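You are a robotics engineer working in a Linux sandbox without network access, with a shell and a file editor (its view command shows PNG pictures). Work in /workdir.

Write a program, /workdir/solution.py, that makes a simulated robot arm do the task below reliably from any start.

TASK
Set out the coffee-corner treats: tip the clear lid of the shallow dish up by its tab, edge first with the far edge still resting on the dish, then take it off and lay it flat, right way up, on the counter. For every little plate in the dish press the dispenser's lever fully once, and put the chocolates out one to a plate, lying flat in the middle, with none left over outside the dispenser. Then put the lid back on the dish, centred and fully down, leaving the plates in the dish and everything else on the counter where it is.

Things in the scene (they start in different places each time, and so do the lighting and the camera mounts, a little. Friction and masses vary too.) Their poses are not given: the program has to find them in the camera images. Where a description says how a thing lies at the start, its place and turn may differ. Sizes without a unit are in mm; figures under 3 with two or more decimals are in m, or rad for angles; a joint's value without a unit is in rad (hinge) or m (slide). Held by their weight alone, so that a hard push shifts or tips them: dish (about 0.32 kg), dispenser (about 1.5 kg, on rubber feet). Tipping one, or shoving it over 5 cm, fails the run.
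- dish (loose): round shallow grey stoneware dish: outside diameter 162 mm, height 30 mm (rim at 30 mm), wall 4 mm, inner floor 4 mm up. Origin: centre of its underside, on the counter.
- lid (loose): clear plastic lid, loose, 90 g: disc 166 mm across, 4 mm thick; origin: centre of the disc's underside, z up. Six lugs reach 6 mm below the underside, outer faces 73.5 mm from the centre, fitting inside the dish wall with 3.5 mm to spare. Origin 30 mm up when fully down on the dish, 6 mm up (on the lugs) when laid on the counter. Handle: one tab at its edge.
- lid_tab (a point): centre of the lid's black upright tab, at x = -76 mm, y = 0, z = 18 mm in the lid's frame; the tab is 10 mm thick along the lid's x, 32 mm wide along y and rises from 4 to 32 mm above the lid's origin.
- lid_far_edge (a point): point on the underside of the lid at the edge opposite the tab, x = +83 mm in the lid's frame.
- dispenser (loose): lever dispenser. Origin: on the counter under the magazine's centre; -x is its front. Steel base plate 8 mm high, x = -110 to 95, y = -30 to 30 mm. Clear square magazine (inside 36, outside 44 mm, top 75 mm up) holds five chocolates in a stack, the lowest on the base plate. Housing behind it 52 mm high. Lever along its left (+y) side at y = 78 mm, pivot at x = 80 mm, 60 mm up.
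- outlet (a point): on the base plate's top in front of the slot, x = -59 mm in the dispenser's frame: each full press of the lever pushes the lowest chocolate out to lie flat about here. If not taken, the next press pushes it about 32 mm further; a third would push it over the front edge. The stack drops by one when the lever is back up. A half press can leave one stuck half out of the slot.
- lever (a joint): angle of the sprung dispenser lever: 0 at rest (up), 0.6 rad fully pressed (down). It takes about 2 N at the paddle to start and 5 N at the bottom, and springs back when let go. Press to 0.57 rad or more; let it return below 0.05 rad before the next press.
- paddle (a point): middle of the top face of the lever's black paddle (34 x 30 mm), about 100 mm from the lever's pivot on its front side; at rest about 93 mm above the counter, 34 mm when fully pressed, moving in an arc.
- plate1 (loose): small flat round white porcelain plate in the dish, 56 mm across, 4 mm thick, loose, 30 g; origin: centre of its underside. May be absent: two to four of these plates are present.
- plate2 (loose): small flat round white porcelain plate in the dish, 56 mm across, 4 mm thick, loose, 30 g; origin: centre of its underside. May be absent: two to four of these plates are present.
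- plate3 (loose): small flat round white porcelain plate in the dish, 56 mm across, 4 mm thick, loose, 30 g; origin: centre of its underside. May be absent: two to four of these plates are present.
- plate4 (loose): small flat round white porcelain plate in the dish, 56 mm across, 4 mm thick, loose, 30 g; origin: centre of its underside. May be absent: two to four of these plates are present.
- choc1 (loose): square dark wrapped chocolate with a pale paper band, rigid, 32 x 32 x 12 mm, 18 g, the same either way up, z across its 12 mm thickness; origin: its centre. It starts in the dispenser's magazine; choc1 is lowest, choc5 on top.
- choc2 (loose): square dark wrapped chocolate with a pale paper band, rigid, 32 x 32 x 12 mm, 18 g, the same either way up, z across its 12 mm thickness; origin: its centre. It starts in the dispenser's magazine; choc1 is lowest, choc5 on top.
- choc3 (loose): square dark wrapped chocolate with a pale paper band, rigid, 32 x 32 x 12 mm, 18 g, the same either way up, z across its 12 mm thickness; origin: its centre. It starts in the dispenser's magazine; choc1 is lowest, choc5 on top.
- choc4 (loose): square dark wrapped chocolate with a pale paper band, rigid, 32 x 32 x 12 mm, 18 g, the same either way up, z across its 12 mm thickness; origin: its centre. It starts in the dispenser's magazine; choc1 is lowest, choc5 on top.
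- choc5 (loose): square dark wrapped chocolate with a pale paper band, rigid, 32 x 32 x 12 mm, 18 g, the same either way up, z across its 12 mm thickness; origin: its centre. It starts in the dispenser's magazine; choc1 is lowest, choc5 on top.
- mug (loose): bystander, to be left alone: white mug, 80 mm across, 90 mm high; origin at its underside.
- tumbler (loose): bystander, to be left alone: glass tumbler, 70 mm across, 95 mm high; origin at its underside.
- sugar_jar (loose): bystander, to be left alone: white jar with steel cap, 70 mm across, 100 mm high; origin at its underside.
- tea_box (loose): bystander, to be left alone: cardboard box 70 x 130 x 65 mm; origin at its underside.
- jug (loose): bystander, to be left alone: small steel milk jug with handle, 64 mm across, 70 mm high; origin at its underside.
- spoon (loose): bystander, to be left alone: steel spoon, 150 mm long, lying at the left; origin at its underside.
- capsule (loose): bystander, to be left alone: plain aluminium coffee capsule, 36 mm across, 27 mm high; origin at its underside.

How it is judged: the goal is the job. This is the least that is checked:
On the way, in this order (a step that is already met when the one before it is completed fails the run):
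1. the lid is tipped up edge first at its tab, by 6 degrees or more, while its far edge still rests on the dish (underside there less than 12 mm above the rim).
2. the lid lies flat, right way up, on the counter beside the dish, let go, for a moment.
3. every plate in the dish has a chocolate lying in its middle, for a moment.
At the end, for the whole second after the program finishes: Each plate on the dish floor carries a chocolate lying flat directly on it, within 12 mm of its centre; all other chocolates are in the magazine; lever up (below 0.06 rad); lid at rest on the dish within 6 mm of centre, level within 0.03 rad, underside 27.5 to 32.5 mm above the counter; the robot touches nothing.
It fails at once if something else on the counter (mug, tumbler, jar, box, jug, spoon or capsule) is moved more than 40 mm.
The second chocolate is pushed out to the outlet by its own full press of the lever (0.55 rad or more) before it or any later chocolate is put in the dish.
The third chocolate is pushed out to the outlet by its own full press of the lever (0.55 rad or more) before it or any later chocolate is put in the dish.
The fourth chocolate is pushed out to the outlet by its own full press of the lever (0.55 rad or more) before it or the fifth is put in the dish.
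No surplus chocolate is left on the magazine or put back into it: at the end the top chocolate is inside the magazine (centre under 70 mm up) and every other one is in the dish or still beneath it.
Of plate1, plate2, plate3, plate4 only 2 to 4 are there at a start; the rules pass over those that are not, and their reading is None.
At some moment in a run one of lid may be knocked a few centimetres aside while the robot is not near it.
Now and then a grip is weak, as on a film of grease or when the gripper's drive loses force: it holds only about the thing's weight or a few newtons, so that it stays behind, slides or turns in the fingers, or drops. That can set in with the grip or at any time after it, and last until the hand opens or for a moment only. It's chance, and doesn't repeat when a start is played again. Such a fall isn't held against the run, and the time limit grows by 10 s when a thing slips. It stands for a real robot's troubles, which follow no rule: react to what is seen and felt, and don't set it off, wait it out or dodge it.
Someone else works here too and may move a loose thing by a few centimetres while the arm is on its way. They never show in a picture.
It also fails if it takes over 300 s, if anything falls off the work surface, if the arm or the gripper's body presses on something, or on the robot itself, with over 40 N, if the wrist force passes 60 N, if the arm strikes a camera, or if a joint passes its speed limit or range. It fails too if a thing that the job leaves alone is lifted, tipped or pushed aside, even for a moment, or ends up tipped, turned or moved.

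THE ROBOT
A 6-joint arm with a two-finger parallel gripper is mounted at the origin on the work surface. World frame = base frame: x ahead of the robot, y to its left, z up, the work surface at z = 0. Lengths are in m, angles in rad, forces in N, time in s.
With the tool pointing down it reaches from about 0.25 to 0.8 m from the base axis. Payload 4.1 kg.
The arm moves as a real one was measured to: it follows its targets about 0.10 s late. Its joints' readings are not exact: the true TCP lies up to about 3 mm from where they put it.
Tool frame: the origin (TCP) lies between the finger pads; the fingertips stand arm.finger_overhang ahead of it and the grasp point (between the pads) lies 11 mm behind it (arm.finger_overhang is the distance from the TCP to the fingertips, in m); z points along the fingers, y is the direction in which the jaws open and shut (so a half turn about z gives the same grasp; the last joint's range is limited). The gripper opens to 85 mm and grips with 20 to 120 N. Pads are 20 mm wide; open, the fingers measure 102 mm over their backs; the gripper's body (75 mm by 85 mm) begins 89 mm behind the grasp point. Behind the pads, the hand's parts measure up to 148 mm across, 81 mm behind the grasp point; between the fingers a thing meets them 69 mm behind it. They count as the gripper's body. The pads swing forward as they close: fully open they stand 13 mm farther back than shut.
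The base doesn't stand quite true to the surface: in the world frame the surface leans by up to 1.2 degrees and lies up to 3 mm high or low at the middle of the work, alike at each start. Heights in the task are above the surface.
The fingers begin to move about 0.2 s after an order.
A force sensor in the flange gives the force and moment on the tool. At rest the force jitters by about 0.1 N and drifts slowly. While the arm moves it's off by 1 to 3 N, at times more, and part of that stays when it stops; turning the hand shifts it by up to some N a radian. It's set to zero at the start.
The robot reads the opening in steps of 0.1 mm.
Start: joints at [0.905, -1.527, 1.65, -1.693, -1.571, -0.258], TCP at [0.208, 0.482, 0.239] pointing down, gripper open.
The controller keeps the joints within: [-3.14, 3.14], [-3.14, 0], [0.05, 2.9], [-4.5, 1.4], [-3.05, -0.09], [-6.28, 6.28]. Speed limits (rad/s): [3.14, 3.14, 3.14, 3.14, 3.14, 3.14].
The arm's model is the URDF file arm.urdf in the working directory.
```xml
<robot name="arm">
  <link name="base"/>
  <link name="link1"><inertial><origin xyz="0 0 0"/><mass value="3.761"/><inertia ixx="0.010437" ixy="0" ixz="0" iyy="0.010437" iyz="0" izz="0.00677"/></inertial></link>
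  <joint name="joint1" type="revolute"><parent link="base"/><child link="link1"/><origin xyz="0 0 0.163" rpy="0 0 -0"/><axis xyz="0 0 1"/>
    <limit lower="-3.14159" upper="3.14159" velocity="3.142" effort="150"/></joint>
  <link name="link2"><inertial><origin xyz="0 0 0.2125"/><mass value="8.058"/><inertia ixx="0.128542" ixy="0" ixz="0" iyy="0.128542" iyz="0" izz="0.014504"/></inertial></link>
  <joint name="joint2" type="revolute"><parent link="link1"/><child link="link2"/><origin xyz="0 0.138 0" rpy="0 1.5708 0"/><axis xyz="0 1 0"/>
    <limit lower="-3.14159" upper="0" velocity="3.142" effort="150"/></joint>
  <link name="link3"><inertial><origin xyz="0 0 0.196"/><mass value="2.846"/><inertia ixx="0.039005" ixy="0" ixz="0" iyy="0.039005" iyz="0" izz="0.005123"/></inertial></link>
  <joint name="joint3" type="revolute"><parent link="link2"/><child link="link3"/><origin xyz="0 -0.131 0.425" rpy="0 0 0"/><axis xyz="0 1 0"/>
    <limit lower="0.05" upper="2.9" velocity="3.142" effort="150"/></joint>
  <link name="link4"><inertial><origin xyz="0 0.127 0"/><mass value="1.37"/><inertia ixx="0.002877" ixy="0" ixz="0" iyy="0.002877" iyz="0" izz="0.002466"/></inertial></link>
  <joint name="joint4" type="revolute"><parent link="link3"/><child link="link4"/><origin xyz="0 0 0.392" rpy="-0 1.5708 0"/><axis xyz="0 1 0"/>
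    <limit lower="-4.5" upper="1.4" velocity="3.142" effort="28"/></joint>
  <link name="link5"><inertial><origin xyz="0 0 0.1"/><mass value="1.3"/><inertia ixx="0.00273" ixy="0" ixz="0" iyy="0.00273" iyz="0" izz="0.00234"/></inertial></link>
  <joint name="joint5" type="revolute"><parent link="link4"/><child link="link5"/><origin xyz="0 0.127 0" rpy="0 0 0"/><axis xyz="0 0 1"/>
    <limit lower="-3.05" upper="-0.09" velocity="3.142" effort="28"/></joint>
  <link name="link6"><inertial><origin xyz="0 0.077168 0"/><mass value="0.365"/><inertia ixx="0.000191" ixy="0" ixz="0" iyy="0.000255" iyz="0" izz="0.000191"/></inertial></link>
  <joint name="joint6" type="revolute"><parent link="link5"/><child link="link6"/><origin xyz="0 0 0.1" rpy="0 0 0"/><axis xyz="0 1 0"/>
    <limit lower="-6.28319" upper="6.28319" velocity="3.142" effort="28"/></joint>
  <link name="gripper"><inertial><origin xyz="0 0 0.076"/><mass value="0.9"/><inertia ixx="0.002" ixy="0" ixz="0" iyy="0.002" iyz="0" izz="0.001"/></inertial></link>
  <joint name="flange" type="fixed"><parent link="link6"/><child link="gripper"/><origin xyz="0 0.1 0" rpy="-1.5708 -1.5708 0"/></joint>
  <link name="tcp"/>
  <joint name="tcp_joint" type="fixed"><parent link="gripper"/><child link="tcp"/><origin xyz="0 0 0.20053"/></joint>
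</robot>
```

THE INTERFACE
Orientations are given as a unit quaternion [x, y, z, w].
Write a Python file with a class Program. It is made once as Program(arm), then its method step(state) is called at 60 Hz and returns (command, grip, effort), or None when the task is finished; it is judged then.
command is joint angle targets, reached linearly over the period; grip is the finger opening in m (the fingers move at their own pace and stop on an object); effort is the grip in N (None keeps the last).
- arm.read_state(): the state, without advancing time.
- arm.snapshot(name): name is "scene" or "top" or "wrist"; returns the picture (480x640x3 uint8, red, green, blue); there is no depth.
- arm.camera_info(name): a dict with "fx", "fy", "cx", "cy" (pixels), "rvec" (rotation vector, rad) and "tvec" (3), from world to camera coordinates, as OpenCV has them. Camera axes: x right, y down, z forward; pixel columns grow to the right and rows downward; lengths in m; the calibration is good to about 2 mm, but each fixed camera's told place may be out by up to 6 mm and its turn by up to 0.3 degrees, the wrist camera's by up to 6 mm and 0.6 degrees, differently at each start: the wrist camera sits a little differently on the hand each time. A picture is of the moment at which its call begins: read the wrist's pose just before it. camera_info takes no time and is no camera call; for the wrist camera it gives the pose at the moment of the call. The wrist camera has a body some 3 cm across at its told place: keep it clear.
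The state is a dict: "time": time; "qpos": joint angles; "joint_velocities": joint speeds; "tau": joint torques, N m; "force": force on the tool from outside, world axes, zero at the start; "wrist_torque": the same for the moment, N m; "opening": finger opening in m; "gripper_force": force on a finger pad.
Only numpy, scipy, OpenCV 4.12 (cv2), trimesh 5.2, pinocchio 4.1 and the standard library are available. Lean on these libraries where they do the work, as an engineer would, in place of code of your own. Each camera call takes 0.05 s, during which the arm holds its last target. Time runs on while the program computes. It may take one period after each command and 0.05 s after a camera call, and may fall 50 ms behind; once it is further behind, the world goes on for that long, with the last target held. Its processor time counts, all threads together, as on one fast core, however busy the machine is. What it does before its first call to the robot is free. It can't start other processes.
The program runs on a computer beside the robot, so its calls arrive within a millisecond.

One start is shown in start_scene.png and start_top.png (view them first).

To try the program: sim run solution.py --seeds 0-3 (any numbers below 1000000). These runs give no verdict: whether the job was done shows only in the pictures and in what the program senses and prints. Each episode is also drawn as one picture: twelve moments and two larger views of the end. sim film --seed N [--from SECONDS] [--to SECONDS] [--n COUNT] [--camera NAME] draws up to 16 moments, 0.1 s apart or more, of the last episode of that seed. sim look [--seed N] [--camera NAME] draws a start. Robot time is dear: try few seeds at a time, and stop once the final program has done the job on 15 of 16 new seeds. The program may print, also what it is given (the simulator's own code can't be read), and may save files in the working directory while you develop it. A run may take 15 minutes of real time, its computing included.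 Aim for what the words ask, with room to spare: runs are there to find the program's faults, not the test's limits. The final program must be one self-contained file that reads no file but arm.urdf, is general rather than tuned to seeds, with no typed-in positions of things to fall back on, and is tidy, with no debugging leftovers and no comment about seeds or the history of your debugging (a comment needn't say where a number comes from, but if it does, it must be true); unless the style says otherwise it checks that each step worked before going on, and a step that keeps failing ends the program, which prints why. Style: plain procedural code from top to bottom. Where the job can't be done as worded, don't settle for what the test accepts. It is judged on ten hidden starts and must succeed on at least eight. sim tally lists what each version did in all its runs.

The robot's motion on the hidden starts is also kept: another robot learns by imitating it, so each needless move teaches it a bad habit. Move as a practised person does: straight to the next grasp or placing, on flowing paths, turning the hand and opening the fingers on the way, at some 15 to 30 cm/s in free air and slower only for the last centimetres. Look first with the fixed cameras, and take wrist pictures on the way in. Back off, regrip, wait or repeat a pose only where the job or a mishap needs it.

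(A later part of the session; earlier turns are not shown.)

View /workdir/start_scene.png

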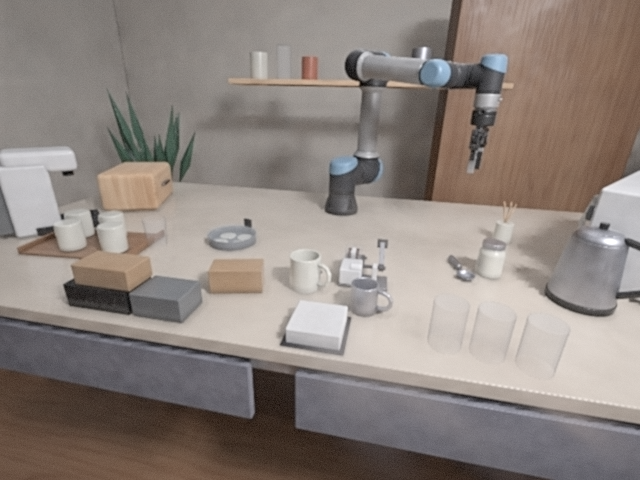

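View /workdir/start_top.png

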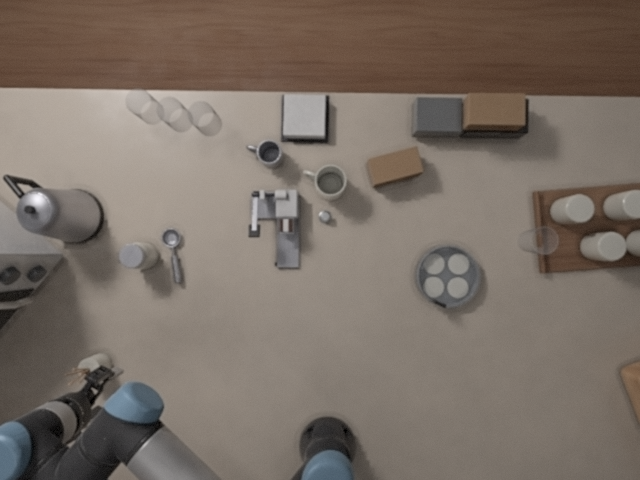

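```bash
cd /workdir; sed -i '/rims &= apart(points, transform/d' solution.py; cat >> solution.py <<'E'


def safe_height(hand):
    """How high the fingertips must be here for the hand and its load to clear everything."""
    points = obstacles()
    needed = points[:, 2] - 2 * np.maximum(apart(points, hand) - 0.036, 0)
    if robot.held and robot.held.solid is TAB:
        lid = compose(hand * [1, 1, 1, 0, 0, 1], robot.held.in_hand)
        under_lid = points[:, 2] + hand[2] - lid[2] + LUG - 6 * np.maximum(apart(points, lid) - LID_RADIUS - 0.008, 0)
        needed = np.maximum(needed, under_lid)
    return max(needed.max(), 0) + HEADROOM


def clearance(hand, opening, points):
    """Least horizontal gap between the hand and upright things whose tops are these points."""
    local = transform(np.linalg.inv(frame(hand)), points[apart(points, hand) < 0.12])
    gap = 1.0
    for part in hand_parts(opening):
        low, high = part.min(axis=0), part.max(axis=0)
        near = local[local[:, 2] > low[2], :2]
        gap = np.maximum(low[:2] - near, near - high[:2]).max(axis=1).min(initial=gap)
    return gap


def roomy_pose(hands, opening, skip=None):
    """Of these hand poses, the one with room for the fingers that needs the least turning."""
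    outline = np.vstack([box_mm((-16, 0, 16), (-16, 0, 16), (6,))])
    others = [placed(plate.choc, outline) for plate in scene.plates if plate.choc is not None and plate is not skip]
    points = np.vstack([obstacles(), *others])
    return max(hands, key=lambda hand: min(clearance(hand, opening, points), 0.004) - 0.001 * abs(hand[5] - robot.goal[5]))


def place_for_lid():
    """A free patch of counter near the dish, in easy reach and off the chocolates' way."""
    spots = scene.free[apart(scene.free, scene.dish) < 0.4][::3]
    tabs = spots + placed(make_pose(yaw=scene.lid[5]), [TAB_X, 0, 0])
    spots = spots[(apart(tabs, [0, 0]) > 0.3) & (apart(tabs, [0, 0]) < 0.7)]
    plate = placed(scene.dispenser, box_mm((-110, -70, -30), (-30, 30), (8,)))
    room = KDTree(np.vstack([obstacles(), plate])[:, :2]).query(spots[:, :2])[0] - LID_RADIUS
    way = np.linspace(placed(scene.dispenser, OUTLET), scene.dish[:3], 30)
    off_way = KDTree(way[:, :2]).query(spots[:, :2])[0] - LID_RADIUS
    cost = apart(spots, scene.dish) + 6 * np.maximum(0.055 - room, 0) + 2 * np.maximum(0.03 - off_way, 0)
    cost[room < 0.015] = np.inf
    if not np.isfinite(cost.min(initial=np.inf)):
        raise Failure("there is no room on the counter for the lid")
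    return make_pose(*spots[cost.argmin(), :2], LUG, yaw=scene.lid[5])


# ---------------------------------------------------------------- reaching

def hand_for(pose):
    """The hand pose that puts the held thing at this pose."""
    return pose_of(frame(pose) @ np.linalg.inv(frame(robot.held.in_hand)), robot.goal[5])


def steer(target):
    """Bend the motion under way towards a corrected target; return the size of the correction."""
    change = (target - robot.goal) * [1, 1, 0, 1, 1, 1]
    stroke(change)
    return max(np.linalg.norm(change[:2]), 0.04 * abs(change[5]))


def approach(aim, see, above):
    """Fly to just above aim(), correcting it from wrist pictures taken on the way in.

    Returns whether the target was seen, with the hand still moving so that the descent can follow on.
    """
    travel(aim() + make_pose(z=above))
    if time_left() > 1.8:
        yield from arrive(early=0.8)
        if see(take_picture("wrist")):
            yield from tick()
            steer(aim())
    missed = False
    for _ in range(TRIES):
        yield from arrive(early=0.3)
        if see(take_picture("wrist")):
            yield from tick()
            if apart(aim(), robot.goal) > 0.03:
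                travel(aim() + make_pose(z=above))
            elif steer(aim()) < 0.01:
                return True
        elif missed:
            break
        else:
            missed = True
            travel(compose(robot.goal, make_pose(x=-0.04, z=0.04)))
    yield from arrive()
    return False


def rise(height):
    """Start straight up and return when the hand is nearly there."""
    stroke(make_pose(z=height - robot.goal[2]), VERTICAL)
    yield from arrive(early=0.12)


def look_around(see):
    """After a loss: look from above the spot with the wrist camera, then draw back for the top camera."""
    brake()
    yield from release(0.085)
    spot = hand_now()
    spot[2:5] = 0.2, 0, 0
    travel(compose(spot, make_pose(x=-0.03)))
    yield from arrive()
    if see(take_picture("wrist"), spot, 0.16):
        return True
    for side in (1, -1):
        bearing = np.arctan2(spot[1], spot[0]) + side * (-0.9 if spot[1] > 0 else 0.9)
        travel(make_pose(0.35 * np.cos(bearing), 0.35 * np.sin(bearing), 0.25, yaw=spot[5]))
        yield from arrive()
        if see(take_picture("top"), spot, 0.3):
            return True
    return False


# ---------------------------------------------------------------- the lid

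def find_lost_lid():
    def see(view, spot, radius):
        scene.lid = resting_lid(compose(spot * [1, 1, 0, 0, 0, 1], relative(scene.tab_grip, make_pose())))
        return see_lid(view, radius)

    if not (yield from look_around(see)):
        raise Failure("the lid is not to be found")


def grip_lid():
    """Take the tab across its thickness."""
    def see(view):
        if apart(scene.lid, scene.dish) < DISH_RADIUS:
            before = scene.dish
            see_dish_and_plates(view)
            scene.lid = scene.lid + scene.dish - before
        return see_lid(view)

    def aim():
        hand = compose(scene.lid, scene.tab_grip)
        hand[5] = nearest_turn(hand[5], robot.goal[5], 2 * np.pi)
        return hand

    for _ in range(TRIES):
        robot.grip = 0.055
        if not (yield from approach(aim, see, above=0.05)):
            yield from find_lost_lid()
        elif (yield from lower_to(aim()[2], early=0.05)) and (yield from grasp(0.01, TAB, compose(robot.goal, relative(scene.tab_grip, make_pose())), 25)):
            return
        else:
            yield from release(0.055)
    raise Failure("the lid's tab cannot be gripped")


def tip_lid():
    """Swing the tab up about the dish's far rim."""
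    hinge = compose(compose(robot.goal, robot.held.in_hand), make_pose(x=DISH_RADIUS))
    tipped = compose(compose(hinge, make_pose(pitch=TIP_ANGLE)), make_pose(x=-DISH_RADIUS))
    stroke(hand_for(tipped) - robot.goal, 0.07)
    yield from arrive(early=0.1)


def set_lid_down(aim, see):
    """Carry the lid to aim(), lower it until it rests and let go; return how high it came to rest."""
    if not (yield from approach(lambda: hand_for(aim()), see, above=0.03)):
        raise Failure("the lid's place is not to be seen")
    wanted = hand_for(aim())[2]
    felt = yield from touch_down(wanted, 0.003, CAREFUL, 0.01)
    scene.lid = resting_lid(compose(robot.goal, robot.held.in_hand))
    yield from release(0.035)
    yield from rise(robot.goal[2] + 0.05)
    return 0.0 if felt is None else felt - wanted


def open_dish():
    side = min((-np.pi / 2, np.pi / 2), key=lambda turn: abs(scene.lid[5] + turn - robot.goal[5])
               + 2 * abs(scene.lid[5] + turn - scene.dispenser[5]))
    scene.tab_grip = make_pose(x=TAB_X, z=TAB_GRIP_Z, yaw=side)
    for _ in range(TRIES):
        try:
            yield from grip_lid()
            if apart(scene.lid, scene.dish) < 0.02:
                yield from tip_lid()
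            spot = place_for_lid()
            yield from set_lid_down(lambda: spot, lambda view: True)
            if not see_lid(take_picture("wrist"), 0.03):
                yield from find_lost_lid()
        except Slipped:
            print("the lid slipped")
            yield from find_lost_lid()
        if apart(scene.lid, scene.dish) > DISH_RADIUS + LID_RADIUS + 0.01:
            return
    raise Failure("the lid cannot be laid on the counter")


def close_dish():
    for _ in range(TRIES):
        try:
            yield from grip_lid()
            yaw = scene.lid[5]
            high = yield from set_lid_down(lambda: scene.dish + make_pose(z=RIM, yaw=yaw), see_dish)
            view = take_picture("wrist")
            if see_dish(view, 0.02) and see_lid(view, 0.03) and apart(scene.lid, scene.dish) < 0.005 and high < 0.004:
                return
            print("the lid is not seated")
        except Slipped:
            print("the lid slipped")
            yield from find_lost_lid()
    raise Failure("the lid cannot be seated on the dish")


# ---------------------------------------------------------------- the chocolates

def press_lever():
    """Push the paddle down to its stop with the shut fingers; tell whether the stop was felt."""
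    def aim():
        hand = compose(scene.dispenser, make_pose(*PRESS_SPOT, PADDLE_UP))
        hand[5] = nearest_turn(hand[5], 0, 2 * np.pi)
        return hand

    robot.grip, robot.effort = 0.0, 40
    for _ in range(TRIES):
        if (yield from approach(aim, see_dispenser, above=0.025)):
            break
    else:
        raise Failure("the dispenser is not to be seen")
    felt = yield from touch_down(PADDLE_DOWN, 0.005, CAREFUL, 0.02)
    yield from rise(0.075)
    return felt is not None and felt < PADDLE_DOWN + 0.004


def see_choc(view, radius=0.05):
    """Update the chocolate to be put out: the nearest one that is not already on its plate."""
    found = [choc for choc in find_chocs(view, scene.choc, radius, count=4)
             if not any(plate.choc is not None and apart(plate.pose, choc) < 0.015 for plate in scene.plates)]
    if found:
        scene.choc = min(found, key=lambda choc: apart(choc, scene.choc))
    return bool(found)


def find_lost_choc():
    def see(view, spot, radius):
        scene.choc = spot
        return see_choc(view, radius)

    if not (yield from look_around(see)):
        raise Failure("the chocolate is not to be found")


def pick_choc():
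    """Take the loose chocolate by two opposite sides; tell whether it is held."""
    opening = 0.042 if apart(scene.choc, scene.dish) < DISH_RADIUS else 0.05

    def aim():
        yaw = nearest_turn(scene.choc[5], robot.goal[5], np.pi / 2)
        return roomy_pose([make_pose(*scene.choc[:2], scene.choc[2] + CHOC_GRIP_Z, yaw=yaw + turn)
                           for turn in (0, -np.pi / 2, np.pi / 2)], opening)

    robot.grip = opening
    if not (yield from approach(aim, see_choc, above=0.05)):
        return False
    if not (yield from lower_to(aim()[2], early=0.05)):
        return False
    return (yield from grasp(0.032, CHOC, compose(robot.goal, make_pose(z=-CHOC_GRIP_Z)), 20))


def put_choc(plate):
    """Lay the held chocolate on the plate; tell whether it is then seen in the middle."""
    def aim():
        yaws = robot.goal[5] + np.radians([0, -15, 15, -30, 30, -50, 50, -70, 70, 90])
        return roomy_pose([hand_for(make_pose(*plate.pose[:2], PLATE_TOP + 0.006, yaw=yaw - robot.goal[5]
                                              + compose(robot.goal, robot.held.in_hand)[5])) for yaw in yaws], 0.038)

    if not (yield from approach(aim, see_dish_and_plates, above=0.045)):
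        raise Failure("the dish is not to be seen")
    yield from touch_down(aim()[2], 0.003, CAREFUL, 0.01)
    scene.choc = compose(robot.goal, robot.held.in_hand)
    yield from release(0.038)
    stroke(make_pose(z=0.06), VERTICAL)
    yield from wait(0.15)
    robot.grip = 0.046
    yield from arrive(early=0.12)
    if not see_choc(take_picture("wrist"), 0.025):
        yield from find_lost_choc()
    return apart(scene.choc, plate.pose) < 0.007


def serve(plate):
    if not (yield from press_lever()):
        raise Failure("the lever does not go down to its stop")
    scene.choc = compose(scene.dispenser, make_pose(*OUTLET))
    for _ in range(TRIES + 1):
        try:
            if not (yield from pick_choc()):
                yield from find_lost_choc()
            elif (yield from put_choc(plate)):
                plate.choc = scene.choc
                return
        except Slipped:
            print("the chocolate slipped")
            yield from find_lost_choc()
    raise Failure("a chocolate cannot be laid on its plate")


# ---------------------------------------------------------------- the job

def do_job():
    calibrate_wrist_camera()
    survey()
    yield from open_dish()
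    while empty := [plate for plate in scene.plates if plate.choc is None]:
        yield from serve(max(empty, key=lambda plate: apart(plate.pose, scene.dispenser)))
    yield from close_dish()
    yield from arrive()
    print(f"done: {len(scene.plates)} plates served")


class Program:
    def __init__(self, arm):
        set_up_arm(arm)
        self.job = do_job()

    def step(self, state):
        robot.state = state
        try:
            next(self.job)
        except StopIteration:
            return None
        except Failure as reason:
            print("giving up:", reason)
            return None
        return next_command()
E
sed -i 's/^import pinocchio as pin/import pinocchio as pin\nfrom scipy.spatial import KDTree/' solution.py
cat > dev/off.py <<'E'
import sys,os;sys.path.insert(0,'/workdir');os.chdir('/workdir')
from common import *
import solution as so, time
from solution import robot,scene
class Arm:
    finger_overhang=.008
    def __init__(s,d): s.d=d
    def read_state(s): return s.d['state']
    def camera_info(s,n): return s.d[n][1]
    def snapshot(s,n): return s.d[n][0]
FITS=[]
_fit=so.fit_edges
def fit(view,outlines,guess,*a,**k):
    r=_fit(view,outlines,guess,*a,**k);FITS.append((view,outlines,guess,r));return r
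so.fit_edges=fit
MATCH=[]
_m=so.match
def match(*a,**k):
    r=_m(*a,**k);MATCH.append((a[2].__name__,r));return r
so.match=match
def overlay(im,fits,k=1,seen=None):
    o=im.copy()
    if seen is not None: o[seen<.5,2]=160
    o=cv2.resize(o,None,fx=k,fy=k,interpolation=cv2.INTER_CUBIC)
    for v,ol,g,(p,ag) in fits:
        for _,_,e in ol:
            for a,b in (so.project(v,so.placed(p,e))+.5)*k-.5:
                cv2.line(o,tuple((a*16).astype(int)),tuple((b*16).astype(int)),(0,255,0) if ag>.5 else (255,0,0),1,cv2.LINE_AA,4)
    return o
if __name__=='__main__':
    out=[];C=[]
    for i,s in enumerate(S):
        so.set_up_arm(Arm(s));t=time.process_time();so.calibrate_wrist_camera();t1=time.process_time();c=FITS[-1][3];C.append(c[0]);FITS.clear();MATCH.clear()
        try: so.survey()
        except so.Failure as e: print(e)
        t2=time.process_time()
        robot.held=so.SimpleNamespace(solid=so.TAB);sp=so.place_for_lid();t3=time.process_time()
        print(i,(c[0]*1e3).round(1),round(c[1],2),'|',[round(f[3][1],2) for f in FITS],[round(float(r[0]),2) for m in MATCH for r in m[1]],len(scene.plates),np.round([t1-t,t2-t1,t3-t2],2))
        v=FITS[0][0];o=overlay(s['top'][0],FITS)
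        for P,col in ((scene.bystanders*[1,1,0],(255,0,0)),(so.placed(scene.lid,so.TAB),(255,255,0)),(so.placed(sp,so.drum_mm(83,(0,))),(0,0,255)),(so.placed(sp,so.TAB),(0,0,255))):
            for q in so.project(v,P): cv2.circle(o,tuple(q.round().astype(int)),1,col,-1)
        out.append(o[120:440,60:600])
    print(np.mean(C,0)*1e3,np.std(C,0)*1e3)
    save('m.png',mosaic(out[:12],3));save('m2.png',mosaic(out[12:24],3))
E
cd dev; python3 off.py | sed 's/np.float64//g'
```

View /workdir/pics/m.png

```text
0 [-4.1  2.5  0.7 -0.  -1.6 -1.5] 1.0 | [(1.0), (1.0), (1.0), (1.0), (0.81), (0.86)] [0.08, 0.26, 0.26, 0.23, 0.19, 0.07] 4 [0.09 0.4  0.01]
1 [ 2.3  3.4  0.3 -0.5 -4.8 -3.3] 0.99 | [(0.89), (0.85), (0.88), (0.77), (0.23), (0.97)] [0.08, 0.21, 0.2, 0.19, 0.07, 0.06] 3 [0.06 0.39 0.01]
2 [ 0.3  3.7  3.4 -0.4  3.3  3.3] 1.0 | [(1.0), (0.85), (1.0), (0.96), (1.0), (0.96)] [0.08, 0.22, 0.21, 0.2, 0.2, 0.06] 4 [0.06 0.31 0.01]
3 [ 0.3  0.2 -1.3 -0.7 -2.5 -1.9] 1.0 | [(0.92), (1.0), (1.0), (0.85), (0.85), (0.96)] [0.08, 0.21, 0.21, 0.17, 0.16, 0.06] 4 [0.05 0.35 0.  ]
4 [ 1.2 -5.2  2.5 -0.2  0.9  1.8] 1.0 | [(0.92), (0.92), (1.0), (0.96), (0.23), (0.78)] [0.08, 0.28, 0.27, 0.23, 0.07, 0.06] 3 [0.04 0.36 0.01]
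5 [ 0.1 -2.3  5.5 -0.4 -1.7 -2.5] 1.0 | [(0.92), (0.77), (1.0), (1.0), (0.19), (0.95)] [0.08, 0.16, 0.16, 0.15, 0.06, 0.06] 3 [0.06 0.38 0.01]
6 [ 2.1  1.  -3.2 -0.6 -2.3 -3.3] 0.98 | [(0.97), (1.0), (0.92), (0.96), (0.19), (0.96)] [0.08, 0.22, 0.19, 0.16, 0.03, 0.06] 3 [0.05 0.31 0.  ]
7 [-1.8  0.5  0.2 -1.9  0.7 -0.4] 0.99 | [(0.97), (0.88), (1.0), (1.0), (0.92), (0.88)] [0.08, 0.23, 0.22, 0.21, 0.19, 0.06] 4 [0.04 0.35 0.01]
8 [-2.8  1.2  0.8 -1.8  3.9  4.6] 0.97 | [(0.89), (1.0), (1.0), (0.92), (0.23), (0.96)] [0.08, 0.25, 0.24, 0.21, 0.04, 0.06] 3 [0.06 0.3  0.  ]
9 [ 2.2  0.2 -0.   0.1  0.6  0. ] 1.0 | [(0.95), (1.0), (0.88), (0.35), (0.19), (0.81)] [0.08, 0.27, 0.2, 0.08, 0.03, 0.06] 2 [0.04 0.29 0.  ]
10 [-3.7  2.7  5.   0.3 -2.4 -1.7] 0.98 | [(0.92), (1.0), (1.0), (0.42), (0.27), (0.95)] [0.08, 0.23, 0.21, 0.06, 0.04, 0.06] 2 [0.04 0.31 0.01]
11 [ 1.1  3.8  4.8 -0.8  4.7  3.5] 1.0 | [(0.95), (0.96), (1.0), (0.27), (0.35), (0.95)] [0.08, 0.22, 0.2, 0.06, 0.06, 0.06] 2 [0.05 0.39 0.01]
12 [-0.4 -1.2 -3.2 -0.3 -2.5 -0.7] 1.0 | [(0.92), (1.0), (1.0), (1.0), (1.0), (0.86)] [0.08, 0.25, 0.23, 0.23, 0.18, 0.06] 4 [0.07 0.36 0.  ]
13 [ 2.5  0.5 -1.1  0.2  3.1  2.4] 1.0 | [(0.95), (1.0), (1.0), (0.85), (1.0), (0.87)] [0.08, 0.22, 0.22, 0.21, 0.19, 0.06] 4 [0.05 0.32 0.  ]
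14 [ 1.4  2.5  1.  -0.1 -2.  -1.7] 1.0 | [(1.0), (1.0), (1.0), (0.92), (0.15), (0.88)] [0.08, 0.24, 0.23, 0.19, 0.05, 0.06] 3 [0.04 0.33 0.  ]
15 [-5.6 -0.2 -2.7 -1.9 -1.1 -0.5] 1.0 | [(0.95), (1.0), (0.96), (0.19), (0.19), (0.95)] [0.08, 0.22, 0.18, 0.04, 0.04, 0.06] 2 [0.06 0.38 0.01]
16 [-1.5  3.6 -1.  -1.1  2.4  2. ] 1.0 | [(0.95), (1.0), (0.96), (1.0), (0.88), (0.93)] [0.08, 0.27, 0.25, 0.24, 0.18, 0.06] 4 [0.06 0.41 0.01]
17 [-1.2 -2.9 -3.  -0.7  1.3  2.8] 0.97 | [(0.97), (1.0), (1.0), (0.23), (0.27), (0.93)] [0.07, 0.19, 0.18, 0.06, 0.05, 0.06] 2 [0.06 0.4  0.01]
18 [ 0.6  4.4 -1.8  0.7  0.6  1.7] 1.0 | [(0.95), (1.0), (0.81), (0.23), (0.23), (0.84)] [0.08, 0.25, 0.18, 0.08, 0.04, 0.06] 2 [0.06 0.41 0.01]
19 [-3.3  1.   1.8  1.2  0.2  2.3] 0.99 | [(1.0), (1.0), (1.0), (1.0), (0.88), (0.86)] [0.08, 0.26, 0.24, 0.21, 0.19, 0.05] 4 [0.06 0.4  0.01]
20 [-0.2 -1.6 -0.3 -0.3  3.   1.7] 1.0 | [(0.95), (0.92), (0.85), (0.85), (0.81), (0.98)] [0.07, 0.21, 0.21, 0.2, 0.19, 0.06] 4 [0.06 0.45 0.01]
21 [ 0.1  0.2 -1.  -1.4 -0.7 -1.3] 0.99 | [(0.92), (1.0), (1.0), (1.0), (0.81), (0.91)] [0.07, 0.21, 0.21, 0.21, 0.17, 0.06] 4 [0.06 0.4  0.01]
22 [ 0.7  1.5  3.6  0.5  0.3 -1.6] 0.96 | [(0.97), (1.0), (1.0), (0.96), (0.27), (0.83)] [0.08, 0.19, 0.17, 0.17, 0.06, 0.06] 3 [0.06 0.41 0.01]
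23 [ 0.1  2.4 -2.9 -1.3  2.8  2.8] 0.99 | [(0.92), (1.0), (1.0), (0.65), (0.85), (0.95)] [0.07, 0.24, 0.23, 0.23, 0.21, 0.06] 3 [0.06 0.41 0.01]
[-0.4044  0.9155  0.3366 -0.4701  0.2673  0.36  ] [2.1485 2.3133 2.6338 0.7805 2.4156 2.2875]
```

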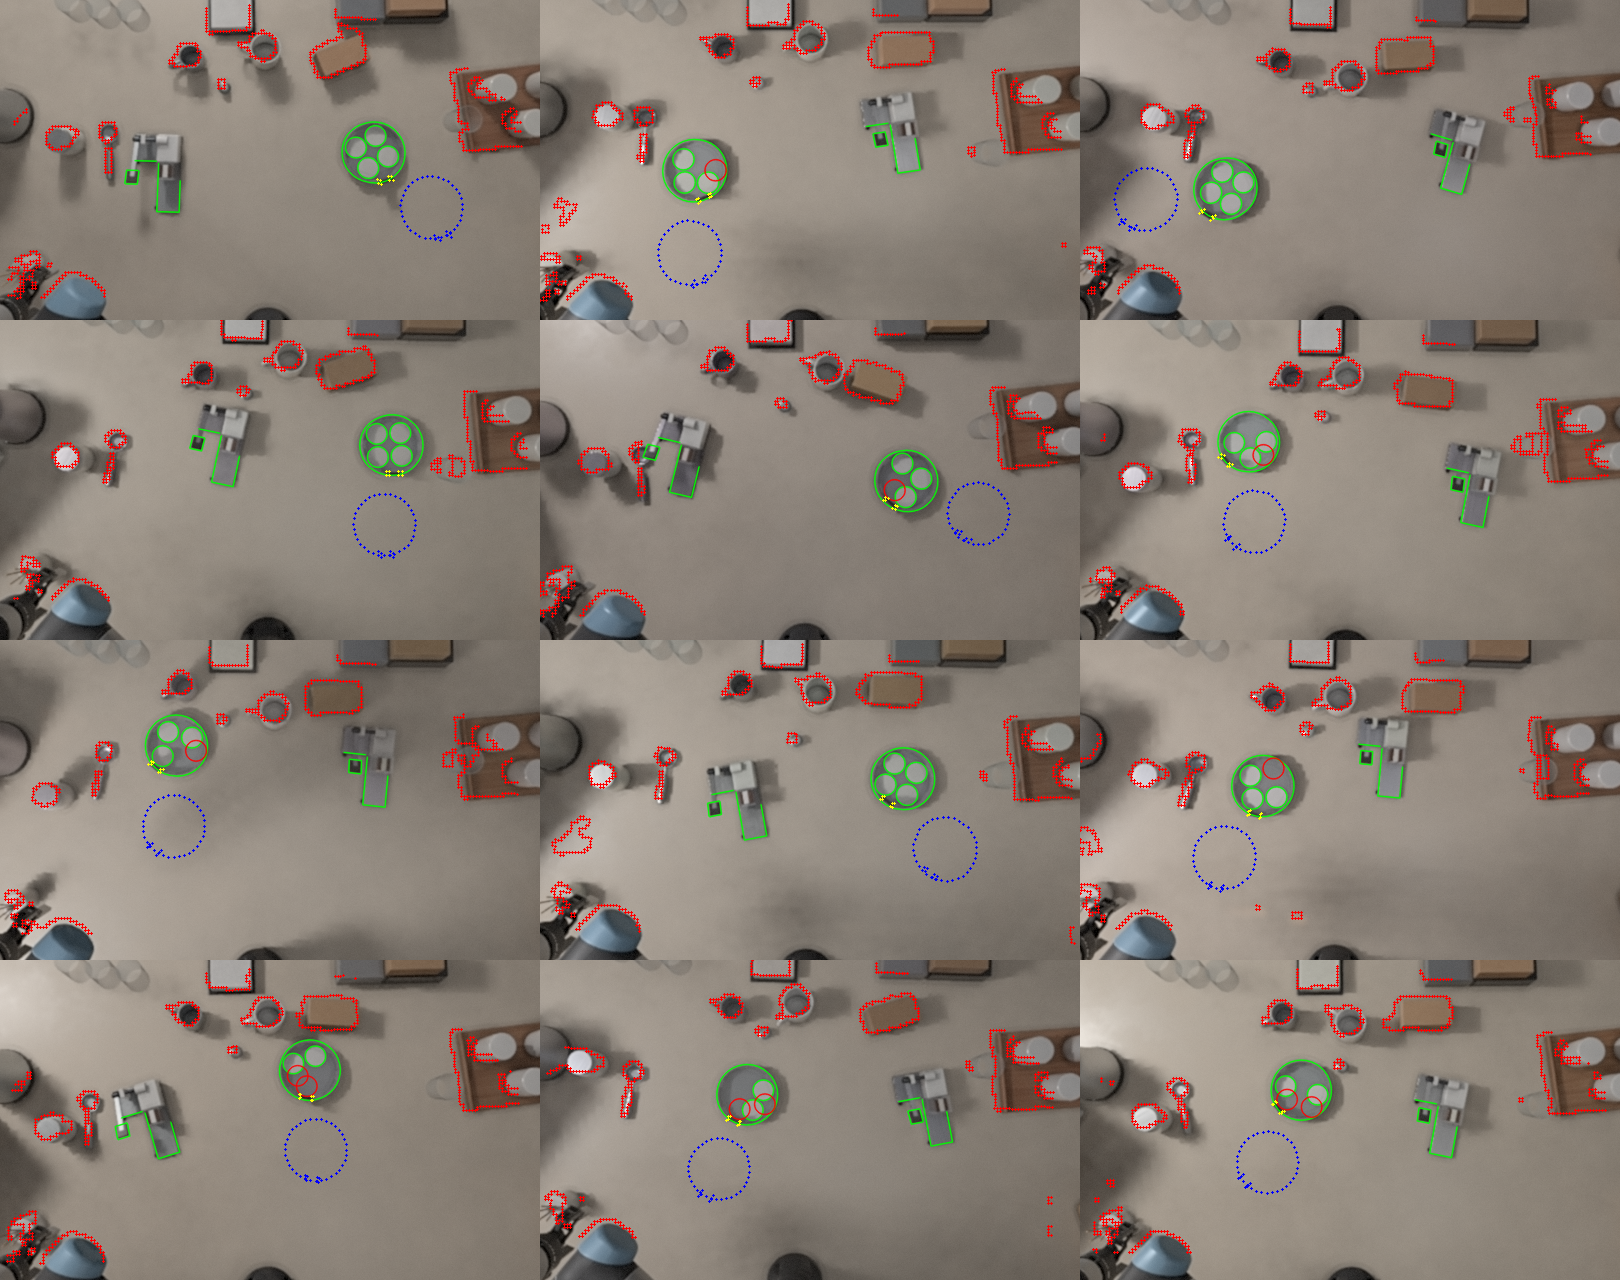

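```bash
cd /workdir; python3 - <<'E'
s=open('solution.py').read()
s=s.replace("""    odd = (abs(cool - scene.counter_cool) > 0.035) | (abs(red - np.median(red[in_reach])) > 0.04)
""","""    bare = np.where(abs(cool - scene.counter_cool) < 0.045, cool, scene.counter_cool)
    odd = (cool - cv2.GaussianBlur(bare, (0, 0), 8) > 0.014) | (red - np.median(red[in_reach]) > 0.04)
""")
s=s.replace("""    cost = apart(spots, scene.dish) + 6 * np.maximum(0.055 - room, 0) + 2 * np.maximum(0.03 - off_way, 0)
""","""    cost = apart(spots, scene.dish) + 0.4 * apart(spots, scene.dispenser)
    cost += 6 * np.maximum(0.055 - room, 0) + 3 * np.maximum(0.03 - off_way, 0)
""").replace("(apart(tabs, [0, 0]) > 0.3)","(apart(tabs, [0, 0]) > 0.29)")
open('solution.py','w').write(s)
E
cd dev; python3 off.py >/dev/null; cat > t5.py <<'E'
from off import *
log,pics=pickle.load(open('../data/p1.pkl','rb'))
so.set_up_arm(Arm(S[0]));so.calibrate_wrist_camera();so.survey();print(scene.dish,scene.lid,scene.dispenser)
out=[]
for i,f in [(2,so.see_dispenser),(9,so.see_dispenser),(13,so.see_choc),(14,so.see_choc),(15,so.see_choc),(17,so.see_dish_and_plates),(18,lambda v:(so.see_dish_and_plates(v),so.see_lid(v))),(20,lambda v:(so.see_dish_and_plates(v),so.see_lid(v))),(21,lambda v:(so.see_dish_and_plates(v),so.see_lid(v)))]:
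    p=pics[i];robot.arm=Arm({'state':p[4],'wrist':p[2:4]});FITS.clear();MATCH.clear()
    scene.choc=so.compose(scene.dispenser,so.make_pose(*so.OUTLET))
    t=time.process_time();v=so.take_picture('wrist');t1=time.process_time();r=f(v);t2=time.process_time()
    print(i,r,np.round([t1-t,t2-t1],3),[round(float(r[0]),2) for m in MATCH for r in m[1]])
    for F in FITS: print('    ',F[3][0],round(F[3][1],2))
    if i>=18: print('lid',scene.lid)
    out.append(overlay(p[2],FITS,1,FITS[-1][0].seen))
save('m.png',mosaic(out,3))
E
python3 t5.py
```

View /workdir/pics/m.png

View /workdir/pics/m2.png

```text
Traceback (most recent call last):
  File "/workdir/dev/t5.py", line 2, in <module>
    log,pics=pickle.load(open('../data/p1.pkl','rb'))
                         ~~~~^^^^^^^^^^^^^^^^^^^^^^^
FileNotFoundError: [Errno 2] No such file or directory: '../data/p1.pkl'
```

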